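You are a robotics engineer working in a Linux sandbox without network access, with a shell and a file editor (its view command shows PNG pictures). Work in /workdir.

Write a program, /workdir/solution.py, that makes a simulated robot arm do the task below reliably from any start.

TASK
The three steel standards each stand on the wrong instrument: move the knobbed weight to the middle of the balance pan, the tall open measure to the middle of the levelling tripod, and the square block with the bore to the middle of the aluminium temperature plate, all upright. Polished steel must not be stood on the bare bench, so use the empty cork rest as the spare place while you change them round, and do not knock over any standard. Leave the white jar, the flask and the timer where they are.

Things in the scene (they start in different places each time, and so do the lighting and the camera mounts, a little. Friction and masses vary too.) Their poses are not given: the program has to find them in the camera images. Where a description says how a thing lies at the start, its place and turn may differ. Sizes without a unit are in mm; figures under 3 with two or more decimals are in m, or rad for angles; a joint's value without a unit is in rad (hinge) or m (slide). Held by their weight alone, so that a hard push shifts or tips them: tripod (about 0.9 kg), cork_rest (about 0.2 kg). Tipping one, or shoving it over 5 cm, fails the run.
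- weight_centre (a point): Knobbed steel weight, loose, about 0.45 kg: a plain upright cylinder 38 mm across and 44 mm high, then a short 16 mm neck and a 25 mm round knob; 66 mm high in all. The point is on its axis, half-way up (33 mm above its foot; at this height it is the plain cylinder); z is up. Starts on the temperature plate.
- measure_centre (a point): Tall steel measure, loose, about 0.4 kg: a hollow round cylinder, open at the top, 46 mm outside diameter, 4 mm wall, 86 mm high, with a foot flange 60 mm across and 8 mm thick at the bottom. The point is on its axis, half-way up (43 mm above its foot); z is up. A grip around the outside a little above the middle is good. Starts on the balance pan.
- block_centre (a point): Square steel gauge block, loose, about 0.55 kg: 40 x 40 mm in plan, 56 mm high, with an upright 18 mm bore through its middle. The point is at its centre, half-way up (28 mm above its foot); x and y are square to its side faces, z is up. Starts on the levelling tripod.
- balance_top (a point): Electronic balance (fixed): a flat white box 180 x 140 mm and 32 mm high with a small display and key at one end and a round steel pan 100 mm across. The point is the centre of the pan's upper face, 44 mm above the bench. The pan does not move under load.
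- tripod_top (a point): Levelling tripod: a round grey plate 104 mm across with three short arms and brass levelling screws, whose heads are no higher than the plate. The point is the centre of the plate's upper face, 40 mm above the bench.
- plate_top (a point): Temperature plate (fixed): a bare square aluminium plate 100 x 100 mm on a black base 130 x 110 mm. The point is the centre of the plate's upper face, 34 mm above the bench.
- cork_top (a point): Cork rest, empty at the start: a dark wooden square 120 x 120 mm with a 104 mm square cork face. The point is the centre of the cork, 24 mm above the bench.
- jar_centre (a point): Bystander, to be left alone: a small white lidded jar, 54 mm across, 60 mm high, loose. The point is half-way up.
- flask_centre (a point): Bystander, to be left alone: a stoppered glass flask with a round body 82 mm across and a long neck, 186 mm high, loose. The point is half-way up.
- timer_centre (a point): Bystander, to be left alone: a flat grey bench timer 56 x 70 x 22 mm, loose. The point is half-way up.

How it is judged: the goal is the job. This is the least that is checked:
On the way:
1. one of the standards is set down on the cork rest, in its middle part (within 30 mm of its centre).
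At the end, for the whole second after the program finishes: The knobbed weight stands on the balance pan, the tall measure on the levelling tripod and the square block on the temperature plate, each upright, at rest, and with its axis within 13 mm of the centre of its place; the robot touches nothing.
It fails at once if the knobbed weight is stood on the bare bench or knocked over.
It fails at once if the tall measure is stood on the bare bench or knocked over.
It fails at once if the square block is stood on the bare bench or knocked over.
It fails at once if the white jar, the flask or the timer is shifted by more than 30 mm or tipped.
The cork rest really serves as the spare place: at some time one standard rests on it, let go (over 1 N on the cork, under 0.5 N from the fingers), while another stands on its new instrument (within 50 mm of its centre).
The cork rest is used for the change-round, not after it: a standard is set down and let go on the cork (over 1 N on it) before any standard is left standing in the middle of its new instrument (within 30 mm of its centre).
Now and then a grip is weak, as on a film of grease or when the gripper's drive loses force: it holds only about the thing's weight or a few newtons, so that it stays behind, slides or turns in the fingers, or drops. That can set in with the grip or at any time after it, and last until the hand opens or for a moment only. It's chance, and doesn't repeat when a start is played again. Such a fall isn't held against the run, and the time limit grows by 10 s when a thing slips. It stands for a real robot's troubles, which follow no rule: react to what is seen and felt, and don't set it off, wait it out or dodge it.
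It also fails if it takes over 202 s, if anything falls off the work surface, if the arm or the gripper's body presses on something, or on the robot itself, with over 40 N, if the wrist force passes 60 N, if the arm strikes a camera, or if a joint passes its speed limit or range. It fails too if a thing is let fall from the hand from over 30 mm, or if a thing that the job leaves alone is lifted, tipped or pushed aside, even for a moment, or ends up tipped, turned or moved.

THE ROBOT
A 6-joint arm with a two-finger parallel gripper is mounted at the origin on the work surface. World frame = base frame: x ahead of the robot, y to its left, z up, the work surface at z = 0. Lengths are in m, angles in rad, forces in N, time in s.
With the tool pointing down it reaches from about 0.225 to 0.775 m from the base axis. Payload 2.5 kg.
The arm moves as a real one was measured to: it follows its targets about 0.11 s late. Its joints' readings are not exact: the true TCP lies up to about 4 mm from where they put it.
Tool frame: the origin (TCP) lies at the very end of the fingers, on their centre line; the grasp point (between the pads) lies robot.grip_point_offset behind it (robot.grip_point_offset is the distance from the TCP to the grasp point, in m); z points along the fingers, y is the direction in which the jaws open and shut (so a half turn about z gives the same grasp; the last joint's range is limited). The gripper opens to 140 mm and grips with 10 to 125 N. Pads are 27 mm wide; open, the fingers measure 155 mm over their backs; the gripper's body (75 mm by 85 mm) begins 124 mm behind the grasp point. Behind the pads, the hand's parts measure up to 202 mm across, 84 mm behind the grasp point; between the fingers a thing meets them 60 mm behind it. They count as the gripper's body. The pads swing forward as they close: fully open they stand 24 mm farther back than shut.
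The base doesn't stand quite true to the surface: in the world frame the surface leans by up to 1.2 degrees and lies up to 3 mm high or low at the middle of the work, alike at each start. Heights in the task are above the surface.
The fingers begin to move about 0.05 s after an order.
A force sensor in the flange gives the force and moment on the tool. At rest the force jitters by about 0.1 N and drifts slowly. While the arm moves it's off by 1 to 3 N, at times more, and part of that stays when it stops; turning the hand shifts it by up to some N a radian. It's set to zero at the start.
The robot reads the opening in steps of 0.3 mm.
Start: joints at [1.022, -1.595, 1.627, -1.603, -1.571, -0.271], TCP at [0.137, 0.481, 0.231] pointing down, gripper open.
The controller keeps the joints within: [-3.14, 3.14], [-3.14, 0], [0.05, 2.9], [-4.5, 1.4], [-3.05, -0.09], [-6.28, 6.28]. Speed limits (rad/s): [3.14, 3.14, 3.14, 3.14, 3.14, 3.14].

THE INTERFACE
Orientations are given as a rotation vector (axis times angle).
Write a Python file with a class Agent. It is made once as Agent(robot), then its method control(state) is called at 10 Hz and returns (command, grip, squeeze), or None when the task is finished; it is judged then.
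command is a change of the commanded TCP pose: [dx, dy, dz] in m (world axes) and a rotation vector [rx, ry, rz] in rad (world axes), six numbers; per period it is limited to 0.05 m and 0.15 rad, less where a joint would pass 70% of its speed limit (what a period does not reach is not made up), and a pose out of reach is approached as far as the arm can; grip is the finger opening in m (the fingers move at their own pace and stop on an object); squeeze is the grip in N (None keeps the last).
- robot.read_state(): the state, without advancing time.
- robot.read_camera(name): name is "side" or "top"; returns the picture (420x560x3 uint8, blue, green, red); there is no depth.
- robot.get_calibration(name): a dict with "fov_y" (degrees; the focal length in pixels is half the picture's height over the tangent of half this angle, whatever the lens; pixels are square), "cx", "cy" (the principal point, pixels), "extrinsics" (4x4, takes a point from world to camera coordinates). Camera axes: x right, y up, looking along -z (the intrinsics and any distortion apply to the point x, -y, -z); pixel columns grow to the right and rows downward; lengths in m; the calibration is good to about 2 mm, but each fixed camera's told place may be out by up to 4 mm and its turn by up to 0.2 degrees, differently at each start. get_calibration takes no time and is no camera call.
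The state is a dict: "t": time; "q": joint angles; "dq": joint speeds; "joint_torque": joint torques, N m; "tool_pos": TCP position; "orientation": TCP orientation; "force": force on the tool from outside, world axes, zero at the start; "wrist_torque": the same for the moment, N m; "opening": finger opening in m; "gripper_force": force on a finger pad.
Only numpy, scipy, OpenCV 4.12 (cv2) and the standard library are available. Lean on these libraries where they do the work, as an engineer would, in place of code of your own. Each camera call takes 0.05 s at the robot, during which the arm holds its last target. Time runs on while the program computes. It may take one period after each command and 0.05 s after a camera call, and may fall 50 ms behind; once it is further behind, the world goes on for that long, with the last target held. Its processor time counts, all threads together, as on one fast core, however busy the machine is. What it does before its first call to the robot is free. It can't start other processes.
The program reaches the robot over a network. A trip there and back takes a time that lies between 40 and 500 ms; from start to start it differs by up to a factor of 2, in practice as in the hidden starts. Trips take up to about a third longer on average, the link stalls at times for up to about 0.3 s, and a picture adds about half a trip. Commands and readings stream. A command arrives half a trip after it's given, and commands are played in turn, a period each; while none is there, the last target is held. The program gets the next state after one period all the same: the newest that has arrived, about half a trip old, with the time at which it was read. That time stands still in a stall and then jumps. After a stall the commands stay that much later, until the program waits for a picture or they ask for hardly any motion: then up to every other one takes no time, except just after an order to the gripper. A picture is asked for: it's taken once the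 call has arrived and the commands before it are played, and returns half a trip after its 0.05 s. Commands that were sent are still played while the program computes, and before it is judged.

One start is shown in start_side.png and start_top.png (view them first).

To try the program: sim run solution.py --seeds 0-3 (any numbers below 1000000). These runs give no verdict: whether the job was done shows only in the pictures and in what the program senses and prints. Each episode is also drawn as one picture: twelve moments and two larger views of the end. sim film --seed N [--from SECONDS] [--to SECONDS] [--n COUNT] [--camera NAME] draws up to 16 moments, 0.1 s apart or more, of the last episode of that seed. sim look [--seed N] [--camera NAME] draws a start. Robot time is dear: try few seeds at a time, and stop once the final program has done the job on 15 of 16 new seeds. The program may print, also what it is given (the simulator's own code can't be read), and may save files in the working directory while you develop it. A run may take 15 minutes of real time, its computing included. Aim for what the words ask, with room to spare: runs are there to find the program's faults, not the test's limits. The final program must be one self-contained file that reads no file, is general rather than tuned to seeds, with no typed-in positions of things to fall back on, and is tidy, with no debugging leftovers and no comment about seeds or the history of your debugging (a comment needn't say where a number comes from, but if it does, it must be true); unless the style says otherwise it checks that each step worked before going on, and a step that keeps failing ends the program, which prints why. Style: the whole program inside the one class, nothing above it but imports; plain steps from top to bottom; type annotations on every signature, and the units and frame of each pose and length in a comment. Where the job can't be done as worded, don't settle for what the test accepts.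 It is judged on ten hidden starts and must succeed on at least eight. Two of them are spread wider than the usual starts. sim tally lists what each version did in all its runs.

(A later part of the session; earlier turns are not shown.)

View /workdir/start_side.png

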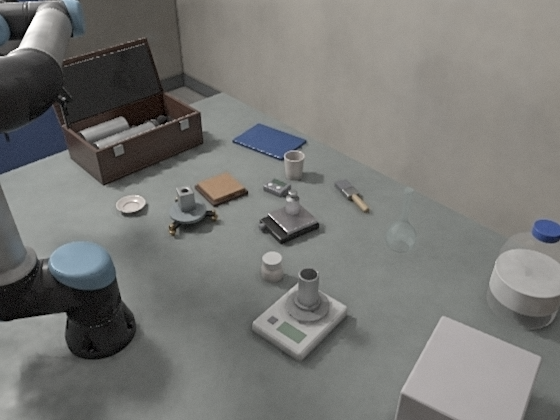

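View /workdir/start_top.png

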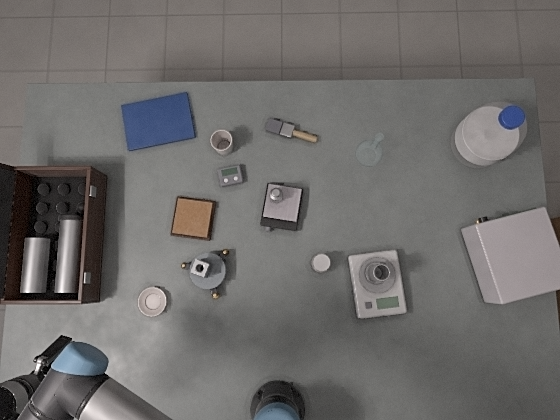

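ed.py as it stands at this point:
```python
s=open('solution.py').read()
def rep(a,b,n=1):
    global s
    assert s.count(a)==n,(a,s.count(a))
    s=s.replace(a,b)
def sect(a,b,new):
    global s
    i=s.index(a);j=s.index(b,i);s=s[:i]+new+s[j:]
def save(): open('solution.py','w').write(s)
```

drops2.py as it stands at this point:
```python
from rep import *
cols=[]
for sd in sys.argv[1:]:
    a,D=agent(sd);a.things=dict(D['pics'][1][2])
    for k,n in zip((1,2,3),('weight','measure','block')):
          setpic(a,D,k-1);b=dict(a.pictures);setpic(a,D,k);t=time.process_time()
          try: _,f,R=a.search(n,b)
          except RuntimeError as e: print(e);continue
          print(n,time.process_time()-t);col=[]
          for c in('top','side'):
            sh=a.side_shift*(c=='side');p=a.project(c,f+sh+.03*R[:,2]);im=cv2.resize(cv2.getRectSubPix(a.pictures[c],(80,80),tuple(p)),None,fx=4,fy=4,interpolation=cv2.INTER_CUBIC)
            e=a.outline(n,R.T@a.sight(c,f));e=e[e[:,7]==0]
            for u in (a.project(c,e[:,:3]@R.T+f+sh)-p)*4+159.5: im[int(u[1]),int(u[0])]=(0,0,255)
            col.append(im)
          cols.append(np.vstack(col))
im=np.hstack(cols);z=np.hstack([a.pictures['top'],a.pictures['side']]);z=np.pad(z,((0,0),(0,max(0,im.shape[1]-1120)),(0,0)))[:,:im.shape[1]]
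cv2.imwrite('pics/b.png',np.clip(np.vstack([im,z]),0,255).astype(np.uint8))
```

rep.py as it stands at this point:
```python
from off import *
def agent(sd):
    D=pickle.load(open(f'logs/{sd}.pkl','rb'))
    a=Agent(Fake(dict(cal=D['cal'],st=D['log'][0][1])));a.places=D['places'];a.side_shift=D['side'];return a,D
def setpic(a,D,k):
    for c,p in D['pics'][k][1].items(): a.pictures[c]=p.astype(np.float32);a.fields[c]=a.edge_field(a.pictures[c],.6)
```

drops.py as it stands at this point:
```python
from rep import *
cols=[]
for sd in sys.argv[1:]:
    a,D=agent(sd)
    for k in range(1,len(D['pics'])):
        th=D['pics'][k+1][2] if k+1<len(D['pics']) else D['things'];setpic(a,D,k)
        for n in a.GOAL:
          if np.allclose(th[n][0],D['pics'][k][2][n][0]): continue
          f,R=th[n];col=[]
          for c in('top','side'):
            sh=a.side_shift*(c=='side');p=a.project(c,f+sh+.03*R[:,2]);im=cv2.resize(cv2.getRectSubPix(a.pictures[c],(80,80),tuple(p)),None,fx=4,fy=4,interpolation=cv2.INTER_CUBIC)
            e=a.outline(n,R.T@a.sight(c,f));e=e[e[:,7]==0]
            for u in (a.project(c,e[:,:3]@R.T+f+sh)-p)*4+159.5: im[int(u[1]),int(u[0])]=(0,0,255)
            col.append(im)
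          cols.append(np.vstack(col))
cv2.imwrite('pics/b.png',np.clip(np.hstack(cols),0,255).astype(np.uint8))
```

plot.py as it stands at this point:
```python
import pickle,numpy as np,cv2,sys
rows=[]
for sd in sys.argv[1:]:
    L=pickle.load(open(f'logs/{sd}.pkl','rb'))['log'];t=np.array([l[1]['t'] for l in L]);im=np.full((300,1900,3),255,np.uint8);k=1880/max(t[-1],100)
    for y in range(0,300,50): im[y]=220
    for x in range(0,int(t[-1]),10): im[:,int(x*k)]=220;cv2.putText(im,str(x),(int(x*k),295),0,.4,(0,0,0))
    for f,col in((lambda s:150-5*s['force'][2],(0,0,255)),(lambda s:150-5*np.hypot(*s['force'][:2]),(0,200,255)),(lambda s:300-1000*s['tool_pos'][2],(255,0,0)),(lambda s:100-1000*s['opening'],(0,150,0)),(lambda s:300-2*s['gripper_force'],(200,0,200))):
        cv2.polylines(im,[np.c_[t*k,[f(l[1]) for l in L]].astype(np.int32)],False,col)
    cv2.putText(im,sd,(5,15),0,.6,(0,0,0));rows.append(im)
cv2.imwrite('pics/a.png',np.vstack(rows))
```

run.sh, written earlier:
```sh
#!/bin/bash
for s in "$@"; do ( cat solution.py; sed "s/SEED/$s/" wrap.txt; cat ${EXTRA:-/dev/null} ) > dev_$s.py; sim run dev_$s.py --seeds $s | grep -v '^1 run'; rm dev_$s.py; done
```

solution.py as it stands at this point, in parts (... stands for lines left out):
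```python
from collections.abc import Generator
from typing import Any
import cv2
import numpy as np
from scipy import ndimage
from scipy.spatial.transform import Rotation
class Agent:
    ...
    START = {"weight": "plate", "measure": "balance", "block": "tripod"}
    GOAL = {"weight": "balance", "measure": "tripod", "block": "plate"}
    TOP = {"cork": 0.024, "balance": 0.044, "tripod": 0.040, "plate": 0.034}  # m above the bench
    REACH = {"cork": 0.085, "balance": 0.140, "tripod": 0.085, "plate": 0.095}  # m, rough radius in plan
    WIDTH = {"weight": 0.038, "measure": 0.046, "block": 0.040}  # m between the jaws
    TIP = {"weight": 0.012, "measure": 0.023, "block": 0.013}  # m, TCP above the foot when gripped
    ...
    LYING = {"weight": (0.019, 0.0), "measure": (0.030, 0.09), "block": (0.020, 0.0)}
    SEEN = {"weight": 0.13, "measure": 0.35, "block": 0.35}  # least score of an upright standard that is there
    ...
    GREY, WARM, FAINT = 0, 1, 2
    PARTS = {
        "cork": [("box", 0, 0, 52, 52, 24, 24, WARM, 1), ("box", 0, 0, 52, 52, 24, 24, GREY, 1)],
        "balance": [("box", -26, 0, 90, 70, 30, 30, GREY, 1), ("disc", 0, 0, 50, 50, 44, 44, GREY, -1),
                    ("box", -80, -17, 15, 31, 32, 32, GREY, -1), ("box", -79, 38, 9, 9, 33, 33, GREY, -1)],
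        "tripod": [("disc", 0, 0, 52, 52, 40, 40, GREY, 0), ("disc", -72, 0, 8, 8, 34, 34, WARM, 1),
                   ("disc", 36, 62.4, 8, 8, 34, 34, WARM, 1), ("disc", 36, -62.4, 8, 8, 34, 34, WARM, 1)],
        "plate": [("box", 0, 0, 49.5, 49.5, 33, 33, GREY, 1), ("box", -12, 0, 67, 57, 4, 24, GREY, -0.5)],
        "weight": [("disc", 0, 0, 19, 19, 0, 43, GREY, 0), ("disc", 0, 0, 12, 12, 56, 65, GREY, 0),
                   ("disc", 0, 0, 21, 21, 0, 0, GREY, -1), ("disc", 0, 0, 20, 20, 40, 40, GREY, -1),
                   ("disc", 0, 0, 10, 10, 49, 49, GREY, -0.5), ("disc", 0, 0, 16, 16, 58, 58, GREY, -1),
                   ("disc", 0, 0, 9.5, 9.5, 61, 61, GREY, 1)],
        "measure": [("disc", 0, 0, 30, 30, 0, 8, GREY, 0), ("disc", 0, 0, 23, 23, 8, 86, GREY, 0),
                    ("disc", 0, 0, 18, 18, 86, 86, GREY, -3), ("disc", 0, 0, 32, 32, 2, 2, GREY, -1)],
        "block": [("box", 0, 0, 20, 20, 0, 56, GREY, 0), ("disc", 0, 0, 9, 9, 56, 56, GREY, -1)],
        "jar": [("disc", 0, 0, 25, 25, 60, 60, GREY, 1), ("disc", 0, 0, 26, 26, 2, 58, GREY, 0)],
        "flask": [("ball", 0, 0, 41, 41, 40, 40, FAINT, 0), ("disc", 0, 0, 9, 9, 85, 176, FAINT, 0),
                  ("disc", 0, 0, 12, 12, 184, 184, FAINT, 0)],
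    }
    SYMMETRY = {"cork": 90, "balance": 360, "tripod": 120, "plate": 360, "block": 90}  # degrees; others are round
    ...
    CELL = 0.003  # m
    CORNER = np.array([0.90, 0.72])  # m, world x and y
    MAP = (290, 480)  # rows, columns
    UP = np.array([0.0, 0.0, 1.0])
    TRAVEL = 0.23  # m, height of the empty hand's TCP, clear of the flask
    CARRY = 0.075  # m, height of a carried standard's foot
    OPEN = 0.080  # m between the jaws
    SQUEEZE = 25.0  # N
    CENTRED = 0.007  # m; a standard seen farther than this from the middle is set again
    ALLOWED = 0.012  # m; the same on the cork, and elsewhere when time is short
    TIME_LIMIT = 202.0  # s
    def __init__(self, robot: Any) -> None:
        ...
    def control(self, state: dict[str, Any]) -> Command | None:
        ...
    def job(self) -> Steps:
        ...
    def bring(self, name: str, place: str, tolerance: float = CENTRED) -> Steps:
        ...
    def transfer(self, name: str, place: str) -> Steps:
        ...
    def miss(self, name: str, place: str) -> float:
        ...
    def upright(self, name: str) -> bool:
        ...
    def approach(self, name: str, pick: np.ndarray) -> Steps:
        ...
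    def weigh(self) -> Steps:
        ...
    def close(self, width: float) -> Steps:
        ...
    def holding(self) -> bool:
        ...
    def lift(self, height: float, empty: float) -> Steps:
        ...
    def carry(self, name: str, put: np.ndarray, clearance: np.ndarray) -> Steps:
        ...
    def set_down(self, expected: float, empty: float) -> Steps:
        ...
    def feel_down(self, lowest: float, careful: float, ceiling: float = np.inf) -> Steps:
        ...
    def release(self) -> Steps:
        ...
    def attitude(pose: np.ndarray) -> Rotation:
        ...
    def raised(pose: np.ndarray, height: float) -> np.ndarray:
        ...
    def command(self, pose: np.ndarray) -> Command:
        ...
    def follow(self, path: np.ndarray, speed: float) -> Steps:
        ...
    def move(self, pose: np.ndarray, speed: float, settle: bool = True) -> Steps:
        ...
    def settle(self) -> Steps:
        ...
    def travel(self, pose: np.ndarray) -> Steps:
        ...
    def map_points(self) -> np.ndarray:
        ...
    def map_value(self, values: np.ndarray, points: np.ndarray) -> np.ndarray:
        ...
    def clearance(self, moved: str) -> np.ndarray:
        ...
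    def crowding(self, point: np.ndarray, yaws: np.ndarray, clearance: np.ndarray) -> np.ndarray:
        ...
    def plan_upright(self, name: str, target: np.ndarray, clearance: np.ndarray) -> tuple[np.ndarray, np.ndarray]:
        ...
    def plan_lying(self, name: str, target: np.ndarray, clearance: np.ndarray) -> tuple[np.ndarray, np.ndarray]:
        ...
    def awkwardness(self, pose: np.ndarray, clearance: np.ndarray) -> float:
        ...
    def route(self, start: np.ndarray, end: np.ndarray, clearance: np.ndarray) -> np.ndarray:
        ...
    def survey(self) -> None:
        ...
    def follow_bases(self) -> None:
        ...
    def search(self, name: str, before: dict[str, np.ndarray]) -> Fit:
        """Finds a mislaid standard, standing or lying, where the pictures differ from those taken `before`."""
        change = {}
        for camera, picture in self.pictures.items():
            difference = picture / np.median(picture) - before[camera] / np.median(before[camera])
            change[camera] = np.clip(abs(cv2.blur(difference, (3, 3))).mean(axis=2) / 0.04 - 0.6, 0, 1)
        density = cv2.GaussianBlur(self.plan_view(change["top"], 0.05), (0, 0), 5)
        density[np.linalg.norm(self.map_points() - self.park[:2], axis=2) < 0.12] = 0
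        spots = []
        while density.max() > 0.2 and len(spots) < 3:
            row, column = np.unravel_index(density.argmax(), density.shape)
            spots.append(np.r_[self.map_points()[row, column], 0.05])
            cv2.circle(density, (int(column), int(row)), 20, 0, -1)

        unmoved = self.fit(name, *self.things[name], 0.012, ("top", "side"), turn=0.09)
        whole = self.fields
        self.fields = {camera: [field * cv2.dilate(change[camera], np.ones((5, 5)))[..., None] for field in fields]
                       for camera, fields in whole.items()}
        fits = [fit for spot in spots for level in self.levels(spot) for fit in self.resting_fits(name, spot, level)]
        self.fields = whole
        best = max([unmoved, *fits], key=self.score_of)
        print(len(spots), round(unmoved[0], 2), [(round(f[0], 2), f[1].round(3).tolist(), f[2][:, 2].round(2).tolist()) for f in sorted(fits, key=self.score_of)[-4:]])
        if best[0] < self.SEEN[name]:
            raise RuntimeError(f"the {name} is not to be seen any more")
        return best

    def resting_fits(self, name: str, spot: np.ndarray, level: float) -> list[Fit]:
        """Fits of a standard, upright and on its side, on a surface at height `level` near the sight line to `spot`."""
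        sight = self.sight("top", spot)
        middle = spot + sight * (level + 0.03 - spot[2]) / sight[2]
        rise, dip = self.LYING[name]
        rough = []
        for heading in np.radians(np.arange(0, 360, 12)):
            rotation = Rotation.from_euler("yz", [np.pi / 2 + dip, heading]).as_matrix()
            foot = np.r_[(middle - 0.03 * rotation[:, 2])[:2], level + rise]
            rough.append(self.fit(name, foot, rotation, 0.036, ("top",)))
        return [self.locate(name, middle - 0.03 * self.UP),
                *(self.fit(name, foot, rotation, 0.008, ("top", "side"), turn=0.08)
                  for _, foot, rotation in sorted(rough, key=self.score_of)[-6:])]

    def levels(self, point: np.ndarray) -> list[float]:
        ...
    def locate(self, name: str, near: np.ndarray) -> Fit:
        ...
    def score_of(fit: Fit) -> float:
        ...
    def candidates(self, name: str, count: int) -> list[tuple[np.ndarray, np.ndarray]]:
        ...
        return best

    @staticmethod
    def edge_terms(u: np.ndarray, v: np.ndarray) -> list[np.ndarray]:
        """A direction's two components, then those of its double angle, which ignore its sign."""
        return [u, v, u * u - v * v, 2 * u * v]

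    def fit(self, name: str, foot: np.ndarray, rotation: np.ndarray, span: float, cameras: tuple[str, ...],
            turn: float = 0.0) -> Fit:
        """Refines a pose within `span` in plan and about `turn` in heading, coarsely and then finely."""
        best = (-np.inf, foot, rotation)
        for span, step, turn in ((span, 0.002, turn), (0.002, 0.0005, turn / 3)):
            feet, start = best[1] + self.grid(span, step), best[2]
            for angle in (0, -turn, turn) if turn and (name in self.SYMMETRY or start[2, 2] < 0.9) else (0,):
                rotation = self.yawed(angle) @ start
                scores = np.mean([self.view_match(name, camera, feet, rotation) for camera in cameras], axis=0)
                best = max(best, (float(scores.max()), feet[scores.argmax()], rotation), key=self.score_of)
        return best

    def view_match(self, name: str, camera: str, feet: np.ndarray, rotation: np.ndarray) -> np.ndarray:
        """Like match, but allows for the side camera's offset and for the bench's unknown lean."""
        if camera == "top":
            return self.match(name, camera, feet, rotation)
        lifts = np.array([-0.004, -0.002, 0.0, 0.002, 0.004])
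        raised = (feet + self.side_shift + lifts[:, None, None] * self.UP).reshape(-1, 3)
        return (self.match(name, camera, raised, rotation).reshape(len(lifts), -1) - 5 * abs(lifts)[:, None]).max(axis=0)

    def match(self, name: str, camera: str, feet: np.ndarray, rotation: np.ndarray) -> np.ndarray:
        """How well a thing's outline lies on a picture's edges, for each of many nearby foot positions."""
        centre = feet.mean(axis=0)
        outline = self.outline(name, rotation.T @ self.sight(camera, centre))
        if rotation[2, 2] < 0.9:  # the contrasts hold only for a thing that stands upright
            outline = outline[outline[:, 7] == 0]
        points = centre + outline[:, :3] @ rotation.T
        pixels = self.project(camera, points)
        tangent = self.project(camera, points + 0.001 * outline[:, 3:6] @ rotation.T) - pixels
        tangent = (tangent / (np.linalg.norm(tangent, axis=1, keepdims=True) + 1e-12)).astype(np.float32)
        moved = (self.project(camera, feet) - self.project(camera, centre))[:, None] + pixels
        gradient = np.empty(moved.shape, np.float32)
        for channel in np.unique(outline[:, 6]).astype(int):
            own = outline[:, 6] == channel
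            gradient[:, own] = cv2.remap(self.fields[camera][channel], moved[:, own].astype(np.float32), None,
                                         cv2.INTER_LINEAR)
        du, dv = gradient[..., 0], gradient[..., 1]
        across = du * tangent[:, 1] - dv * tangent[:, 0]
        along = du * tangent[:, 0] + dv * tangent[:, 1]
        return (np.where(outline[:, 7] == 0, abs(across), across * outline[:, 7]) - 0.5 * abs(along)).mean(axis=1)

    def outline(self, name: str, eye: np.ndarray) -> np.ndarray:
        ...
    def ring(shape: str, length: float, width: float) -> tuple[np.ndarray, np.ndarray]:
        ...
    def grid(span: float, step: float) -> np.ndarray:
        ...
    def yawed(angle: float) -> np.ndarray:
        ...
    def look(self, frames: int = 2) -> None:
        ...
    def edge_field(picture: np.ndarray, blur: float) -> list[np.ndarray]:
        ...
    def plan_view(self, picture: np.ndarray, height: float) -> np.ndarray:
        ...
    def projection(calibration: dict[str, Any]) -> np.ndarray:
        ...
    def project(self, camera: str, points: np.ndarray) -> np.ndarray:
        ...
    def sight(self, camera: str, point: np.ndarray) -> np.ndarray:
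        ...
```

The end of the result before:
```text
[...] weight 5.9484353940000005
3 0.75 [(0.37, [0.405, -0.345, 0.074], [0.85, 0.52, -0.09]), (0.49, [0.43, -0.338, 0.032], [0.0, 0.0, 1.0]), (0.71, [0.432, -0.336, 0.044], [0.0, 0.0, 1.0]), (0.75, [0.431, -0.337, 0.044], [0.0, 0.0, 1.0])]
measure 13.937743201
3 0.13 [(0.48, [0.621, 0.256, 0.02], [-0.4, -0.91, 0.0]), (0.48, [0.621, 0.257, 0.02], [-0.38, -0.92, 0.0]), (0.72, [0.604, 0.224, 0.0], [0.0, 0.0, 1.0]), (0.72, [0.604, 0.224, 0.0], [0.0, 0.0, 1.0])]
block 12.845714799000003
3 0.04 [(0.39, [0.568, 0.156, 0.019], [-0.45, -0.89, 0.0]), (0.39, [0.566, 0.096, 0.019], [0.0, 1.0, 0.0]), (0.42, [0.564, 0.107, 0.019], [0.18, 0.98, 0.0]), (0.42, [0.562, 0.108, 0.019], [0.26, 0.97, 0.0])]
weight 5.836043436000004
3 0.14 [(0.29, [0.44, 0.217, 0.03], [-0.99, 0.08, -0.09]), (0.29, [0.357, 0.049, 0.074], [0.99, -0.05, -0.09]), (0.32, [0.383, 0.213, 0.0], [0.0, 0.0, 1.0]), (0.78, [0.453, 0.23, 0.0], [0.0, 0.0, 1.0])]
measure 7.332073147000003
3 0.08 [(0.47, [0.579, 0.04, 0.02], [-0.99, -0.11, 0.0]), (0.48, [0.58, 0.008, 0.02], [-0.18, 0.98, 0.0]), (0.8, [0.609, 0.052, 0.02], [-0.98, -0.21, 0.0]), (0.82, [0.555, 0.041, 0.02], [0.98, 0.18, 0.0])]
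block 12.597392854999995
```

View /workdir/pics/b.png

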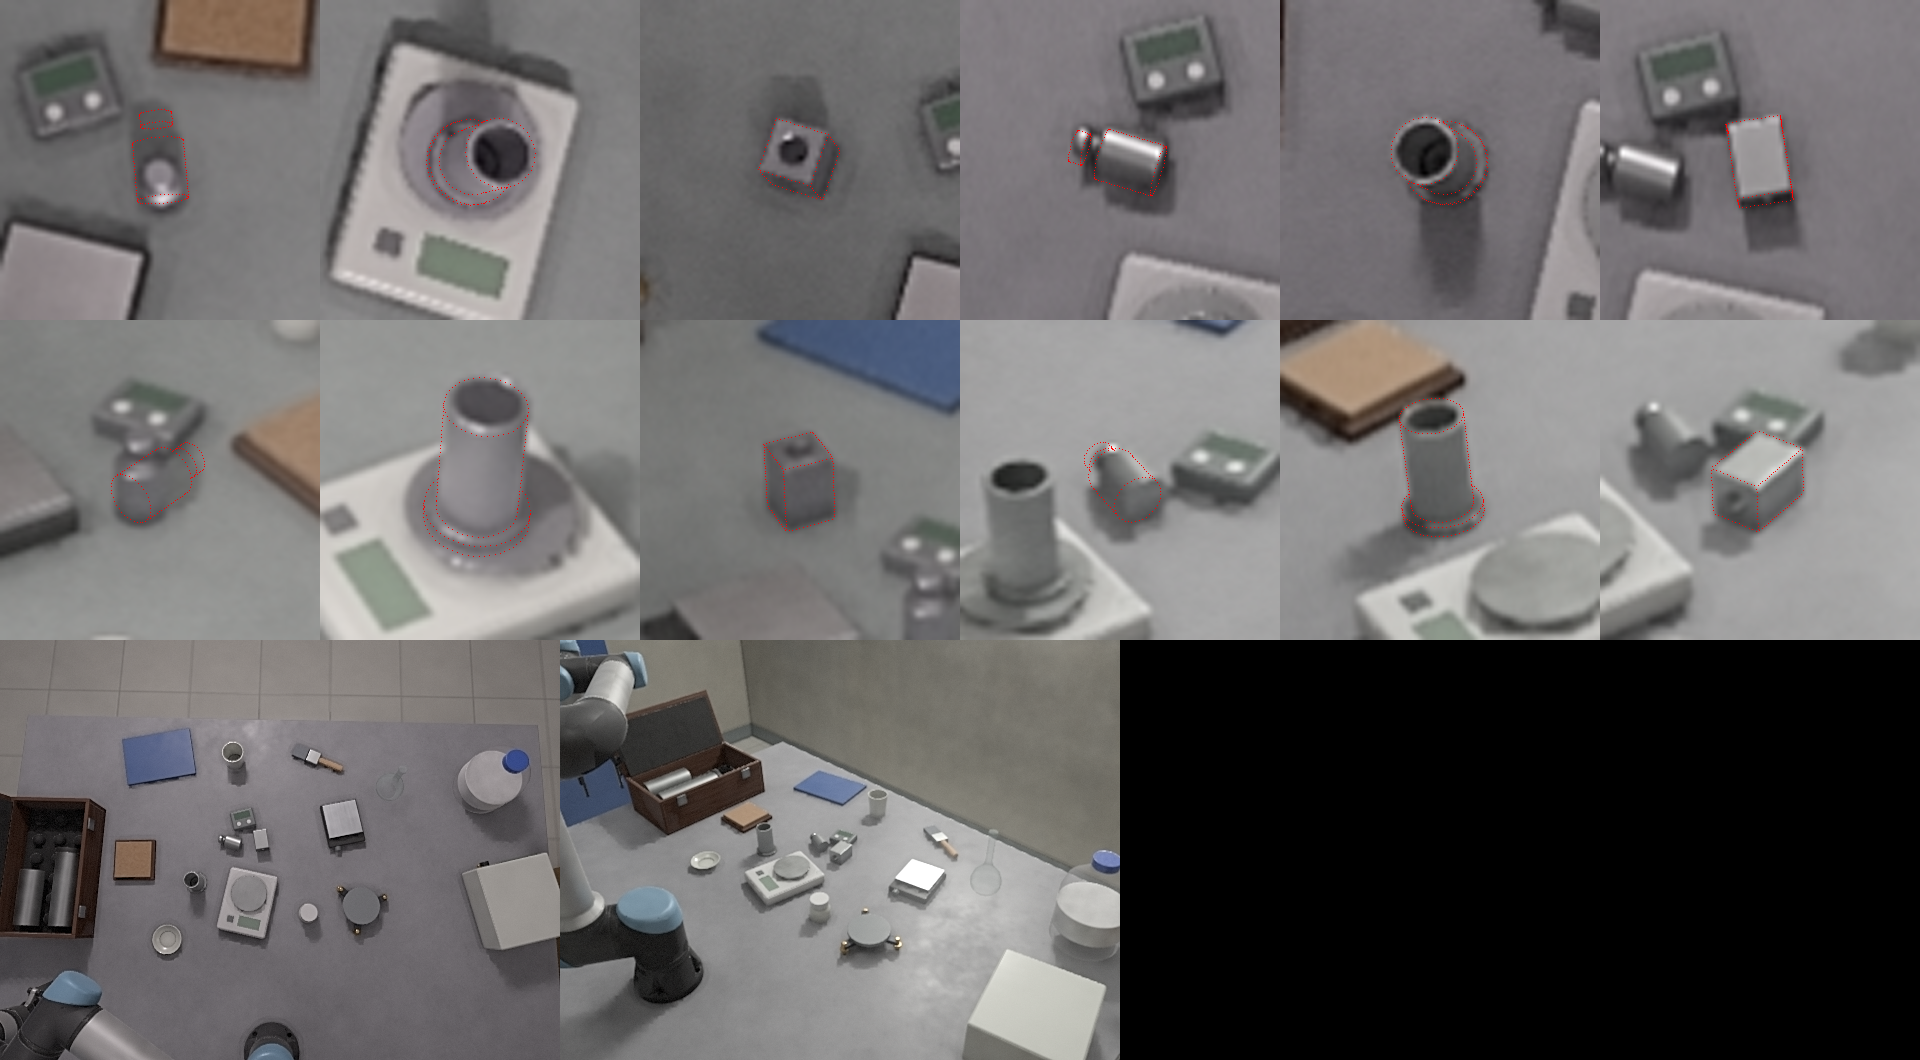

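```bash
cd /workdir; python3 - <<'E'
from ed import *
rep('''        if rotation[2, 2] < 0.9:  # the contrasts hold only for a thing that stands upright
''','''        if plain or rotation[2, 2] < 0.9:  # the contrasts hold only for a thing that stands upright
''')
rep('''rotation: np.ndarray) -> np.ndarray:
        """How well a thing's outline lies on a picture's edges, for each of many nearby foot positions."""''','''rotation: np.ndarray, plain: bool = False) -> np.ndarray:
        """How well a thing's outline lies on a picture's edges, for each of many nearby foot positions.

        With `plain`, only the edges that may have either contrast count.
        """''')
rep('''rotation: np.ndarray) -> np.ndarray:
        """Like match''','''rotation: np.ndarray,
                   plain: bool = False) -> np.ndarray:
        """Like match''')
rep("return self.match(name, camera, feet, rotation)","return self.match(name, camera, feet, rotation, plain)")
rep("        return (self.match(name, camera, raised, rotation).reshape(len(lifts), -1) - 5 * abs(lifts)[:, None]).max(axis=0)","        scores = self.match(name, camera, raised, rotation, plain).reshape(len(lifts), -1)\n        return (scores - 5 * abs(lifts)[:, None]).max(axis=0)")
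rep('''        unmoved = self.fit(name, *self.things[name], 0.012, ("top", "side"), turn=0.09)
''','')
rep('''        change = {}
''','''        unmoved = self.fit(name, *self.things[name], 0.012, ("top", "side"), turn=0.09)
        if self.upright(name) and unmoved[0] > 1.6 * self.SEEN[name]:
            return unmoved

        change = {}
''')
sect("        self.fields = whole\n","    def resting_fits",'''        fits = [self.rescored(name, fit) for fit in fits]
        self.fields = whole
        best = max([self.rescored(name, unmoved), *fits], key=self.score_of)
        print(len(spots), round(unmoved[0], 2), [(round(f[0], 2), f[1].round(3).tolist(), f[2][:, 2].round(2).tolist()) for f in sorted(fits, key=self.score_of)[-4:]])
        if best[0] < 0.3:
            raise RuntimeError(f"the {name} is not to be seen any more")
        return best

    def rescored(self, name: str, fit: Fit) -> Fit:
        """A fit scored on its plain edges alone, so that upright and lying poses can be compared."""
        _, foot, rotation = fit
        scores = [self.view_match(name, camera, foot[None], rotation, plain=True) for camera in self.cameras]
        return float(np.mean(scores)), foot, rotation

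''')
save()
E
python3 drops2.py d4 d7
cat > v.py <<'E'
from rep import *
import solution
base=list(Agent.PARTS['weight']);G=0
a4,D4=agent('d4');setpic(a4,D4,1);a7,D7=agent('d7');setpic(a7,D7,1)
ups=[]
for sd in(0,1,2,3,5,6):
    for k in(0,4):
        a,D=agent(sd);setpic(a,D,k);ups.append((a,a.places['plate' if k==0 else 'balance']))
d=lambda r,z0,z1:("disc",0,0,r,r,z0,z1,0,0)
for lab,sol in(('old',base[:2]),('a',[d(19,0,41),d(12,56,65)]),('b',[d(19,0,41),d(12,54,64)]),('c',[d(19,0,41),d(8,47,55),d(12,55,65)]),('d',[d(19,0,39),d(12,56,65)]),('e',[d(19,1,41),d(12.5,57,64)])):
    Agent.PARTS['weight']=sol+base[2:]
    r4=[a4.rescored('weight',f) for f in a4.resting_fits('weight',np.array([.57,.03,.03]),0)]
    r7=[a7.rescored('weight',f) for f in a7.resting_fits('weight',np.array([.57,.135,.03]),0)]
    u=[a.rescored('weight',a.locate('weight',p))[0] for a,p in ups]
    print(lab,'up4 %.2f ly4 %.2f'%(r4[0][0],max(f[0] for f in r4[1:])),'| up7 %.2f'%r7[0][0],[(round(f[0],2),round(np.degrees(np.arctan2(f[2][1,2],f[2][0,2])))) for f in r7[1:]],np.round([np.mean(u),min(u)],2))
E
python3 v.py
```

```text
3 0.03 [(0.36, [0.604, 0.036, 0.019], [-0.97, -0.23, 0.0]), (0.4, [0.553, 0.028, 0.019], [0.99, 0.11, 0.0]), (0.4, [0.553, 0.027, 0.019], [0.99, 0.1, 0.0]), (0.5, [0.564, 0.029, 0.0], [0.0, 0.0, 1.0])]
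weight 5.373902895
measure 0.06402947200000053
3 0.13 [(0.48, [0.621, 0.256, 0.02], [-0.4, -0.91, 0.0]), (0.48, [0.621, 0.257, 0.02], [-0.38, -0.92, 0.0]), (0.68, [0.604, 0.224, 0.0], [0.0, 0.0, 1.0]), (0.68, [0.604, 0.224, 0.0], [0.0, 0.0, 1.0])]
block 11.369005565000002
3 0.04 [(0.39, [0.568, 0.156, 0.019], [-0.45, -0.89, 0.0]), (0.39, [0.566, 0.096, 0.019], [0.0, 1.0, 0.0]), (0.41, [0.564, 0.107, 0.019], [0.18, 0.98, 0.0]), (0.41, [0.562, 0.108, 0.019], [0.26, 0.97, 0.0])]
weight 5.433655215000002
3 0.14 [(0.29, [0.44, 0.217, 0.03], [-0.99, 0.08, -0.09]), (0.29, [0.357, 0.049, 0.074], [0.99, -0.05, -0.09]), (0.3, [0.383, 0.213, 0.0], [0.0, 0.0, 1.0]), (0.46, [0.453, 0.23, 0.0], [0.0, 0.0, 1.0])]
measure 6.797412784000002
3 0.08 [(0.48, [0.58, 0.008, 0.02], [-0.18, 0.98, 0.0]), (0.53, [0.571, 0.043, 0.0], [0.0, 0.0, 1.0]), (0.8, [0.609, 0.052, 0.02], [-0.98, -0.21, 0.0]), (0.81, [0.555, 0.041, 0.02], [0.98, 0.18, 0.0])]
block 12.143597606000004
old up4 0.51 ly4 0.40 | up7 0.34 [(0.33, 162), (0.34, -6), (0.39, 90), (0.41, 79), (0.39, -114), (0.41, 75)] [0.5 0.4]
a up4 0.50 ly4 0.39 | up7 0.35 [(0.35, -2), (0.39, 90), (0.34, -7), (0.41, 79), (0.38, -114), (0.41, 75)] [0.49 0.39]
b up4 0.51 ly4 0.40 | up7 0.35 [(0.34, -98), (0.4, 90), (0.41, 78), (0.36, -6), (0.38, -114), (0.41, 77)] [0.49 0.39]
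c up4 0.48 ly4 0.34 | up7 0.33 [(0.4, 78), (0.31, 159), (0.33, -6), (0.34, -114), (0.38, 90), (0.41, 82)] [0.48 0.37]
d up4 0.49 ly4 0.38 | up7 0.35 [(0.39, 90), (0.35, -6), (0.35, -2), (0.38, -114), (0.39, 79), (0.39, 72)] [0.48 0.37]
e up4 0.49 ly4 0.38 | up7 0.35 [(0.34, -3), (0.39, 91), (0.34, -6), (0.4, 79), (0.38, -114), (0.4, 75)] [0.48 0.39]
```

```bash
cd /workdir; python3 - <<'E'
from ed import *
sect('''        "weight": [("disc"''','''        "measure": [("disc"''','''        "weight": [("disc", 0, 0, 19, 19, 0, 41, GREY, 0), ("disc", 0, 0, 8, 8, 47, 55, GREY, 0),
                   ("disc", 0, 0, 12, 12, 55, 65, GREY, 0), ("disc", 0, 0, 21, 21, 0, 0, GREY, -1),
                   ("disc", 0, 0, 20, 20, 40, 40, GREY, -1), ("disc", 0, 0, 10, 10, 49, 49, GREY, -0.5),
                   ("disc", 0, 0, 16, 16, 58, 58, GREY, -1), ("disc", 0, 0, 9.5, 9.5, 61, 61, GREY, 1)],
''')
save()
E
cat > inj.txt <<'E'

_W = Agent
class Agent(_W):
    def job(s):
        s.survey(); s._done = False
        yield from s.bring('NAME', 'cork')
        print('final', s.miss('NAME', 'cork'), s.upright('NAME'), s.state['t'])
    def plan_lying(s, *a):
        r = super().plan_lying(*a); print('plan', np.round(r, 3).tolist(), s.state['t']); return r
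    def carry(s, name, put, clearance):
        if s._done: return (yield from super().carry(name, put, clearance))
        s._done = True
        r = s.route(s.pose, put, clearance); k = 10 + int(np.argmax(s.map_value(s.clutter, r[10:40])))
        yield from s.follow(r[:k + 1], .15)
        p = s.pose.copy(); p[4] = PITCH; p[2] = .05
        yield from s.move(p, .1); yield from s.release()
        return False
E
t(){ sed "s/NAME/$2/g;s/PITCH/$3/" inj.txt > inj_.txt; EXTRA=inj_.txt ./run.sh $1; cp logs/$1.pkl logs/t$1.pkl; }
t 8 weight -0.85; t 9 measure -0.95; t 10 block -0.85; python3 drops.py t8 t9 t10; python3 plot.py t8 t9 t10
```

View /workdir/pics/b.png

View /workdir/pics/a.png

```text
seed 8: ran (68.48 s, 8.25 s of it while the program computed)
  peaks (forces smoothed over 0.04 s; joint_speed as a share of its limit): {'wrist_N': 9.09, 'joint_speed': 0.62}
  printed:
    The weight fell from the hand.
    3 0.04 [(0.35, [0.518, -0.247, 0.019], [-0.74, -0.67, 0.0]), (0.35, [0.451, -0.293, 0.019], [0.92, 0.38, 0.0]), (0.36, [0.515, -0.245, 0.019], [-0.67, -0.74, 0.0]), (0.38, [0.502, -0.283, 0.019], [-0.73, 0.69, 0.0])]
    plan [[0.489, -0.271, 0.019, 2.384, 0.559], [0.468, -0.427, 0.044, 0.046, -1.012]] 23.6083
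    final 0.0046097722286464905 True 65.4833
seed 8 drawn, picture: /workdir/pics/film_28_8.png
seed 9: ran (31.92 s, 8.93 s of it while the program computed)
  peaks (forces smoothed over 0.04 s; joint_speed as a share of its limit): {'wrist_N': 4.19, 'joint_speed': 0.7}
  printed:
    The measure fell from the hand.
    3 0.16 [(0.15, [0.536, -0.291, 0.044], [0.0, 0.0, 1.0]), (0.2, [0.545, -0.354, 0.074], [-0.59, 0.8, -0.09]), (0.2, [0.545, -0.354, 0.074], [-0.61, 0.79, -0.09]), (0.21, [0.542, -0.353, 0.074], [-0.31, 0.95, -0.09])]
    Stopped: the measure is not to be seen any more
seed 9 drawn, picture: /workdir/pics/film_29_9.png
seed 10: ran (36.63 s, 12.86 s of it while the program computed)
  peaks (forces smoothed over 0.04 s; joint_speed as a share of its limit): {'wrist_N': 7.47, 'joint_speed': 0.3}
  printed:
    The block fell from the hand.
    3 0.09 [(0.23, [0.182, 0.62, 0.02], [-0.4, 0.91, 0.0]), (0.24, [0.133, 0.631, 0.0], [0.0, 0.0, 1.0]), (0.25, [0.124, 0.66, 0.02], [0.33, -0.94, 0.0]), (0.25, [0.142, 0.607, 0.02], [-0.33, 0.94, 0.0])]
    Stopped: the block is not to be seen any more
seed 10 drawn, picture: /workdir/pics/film_30_10.png
```

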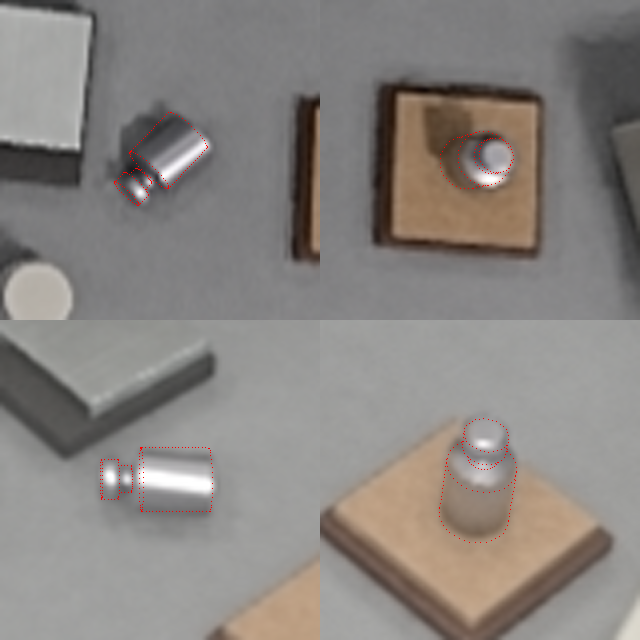

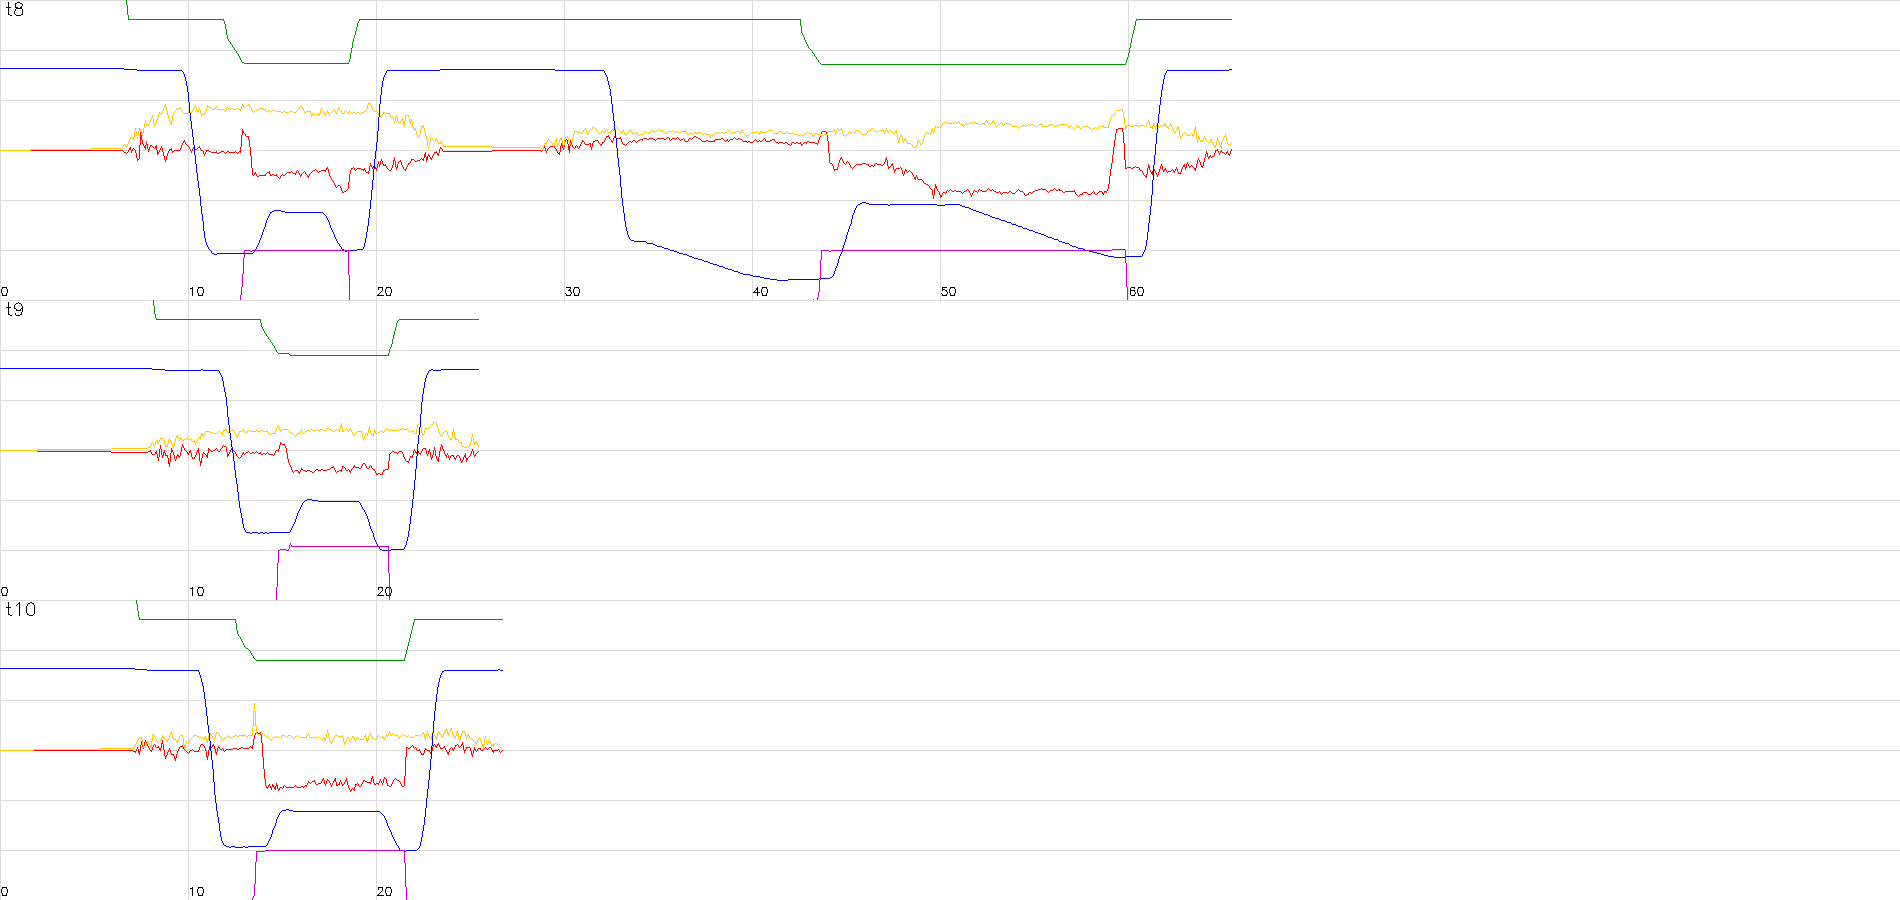

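```bash
cd /workdir; cat > v.py <<'E'
from rep import *
rows=[]
for sd in('t9','t10'):
    a,D=agent(sd);setpic(a,D,0);b=dict(a.pictures);setpic(a,D,1);p=a.pictures['top']
    df=p/np.median(p)-b['top']/np.median(b['top']);ch=np.clip(abs(cv2.blur(df,(3,3))).mean(2)/.04-.6,0,1)
    rows.append(np.hstack([p,np.dstack([ch*255]*3),a.pictures['side']]))
cv2.imwrite('pics/a.png',np.vstack(rows).astype(np.uint8))
a,D=agent('t9')
for tag,s,p,g in D['log']:
    if abs(s['dq']).max()>1.3: print(tag,s['t'],s['tool_pos'].round(2),s['q'].round(2),s['dq'].round(1))
E
python3 v.py
```

View /workdir/pics/a.png

```text
bring/transfer/carry/move/follow 19.425 [ 0.52 -0.16  0.09] [-0.58 -1.56  2.06 -2.27 -1.52 -0.24] [-0.2 -0.4  1.  -1.4  0.2 -0.1]
bring/transfer/carry/move/follow 19.525 [ 0.52 -0.16  0.08] [-0.6  -1.6   2.16 -2.43 -1.49 -0.25] [-0.2 -0.4  1.  -1.6  0.3 -0.1]
bring/transfer/carry/move/follow 19.6333 [ 0.52 -0.16  0.08] [-0.63 -1.63  2.27 -2.6  -1.46 -0.26] [-0.2 -0.2  1.  -1.7  0.3 -0.1]
bring/transfer/carry/move/follow 19.725 [ 0.52 -0.16  0.07] [-0.65 -1.65  2.37 -2.77 -1.42 -0.27] [-0.2 -0.   1.  -1.9  0.4 -0.1]
bring/transfer/carry/move/follow 19.8417 [ 0.52 -0.16  0.07] [-0.68 -1.63  2.48 -3.   -1.38 -0.28] [-0.3  0.3  0.9 -2.1  0.4 -0.1]
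bring/transfer/carry/move/follow 19.925 [ 0.52 -0.16  0.06] [-0.7  -1.6   2.55 -3.18 -1.34 -0.28] [-0.3  0.6  0.8 -2.2  0.4 -0. ]
bring/transfer/carry/move/settle 20.025 [ 0.52 -0.16  0.06] [-0.73 -1.53  2.63 -3.39 -1.3  -0.29] [-0.3  0.8  0.6 -2.2  0.4 -0. ]
bring/transfer/carry/move/settle 20.1417 [ 0.52 -0.16  0.05] [-0.76 -1.42  2.69 -3.64 -1.26 -0.29] [-0.2  0.9  0.4 -1.9  0.3  0. ]
bring/transfer/carry/release 20.2333 [ 0.52 -0.16  0.05] [-0.78 -1.34  2.72 -3.79 -1.24 -0.28] [-0.1  0.7  0.2 -1.3  0.2  0. ]
```

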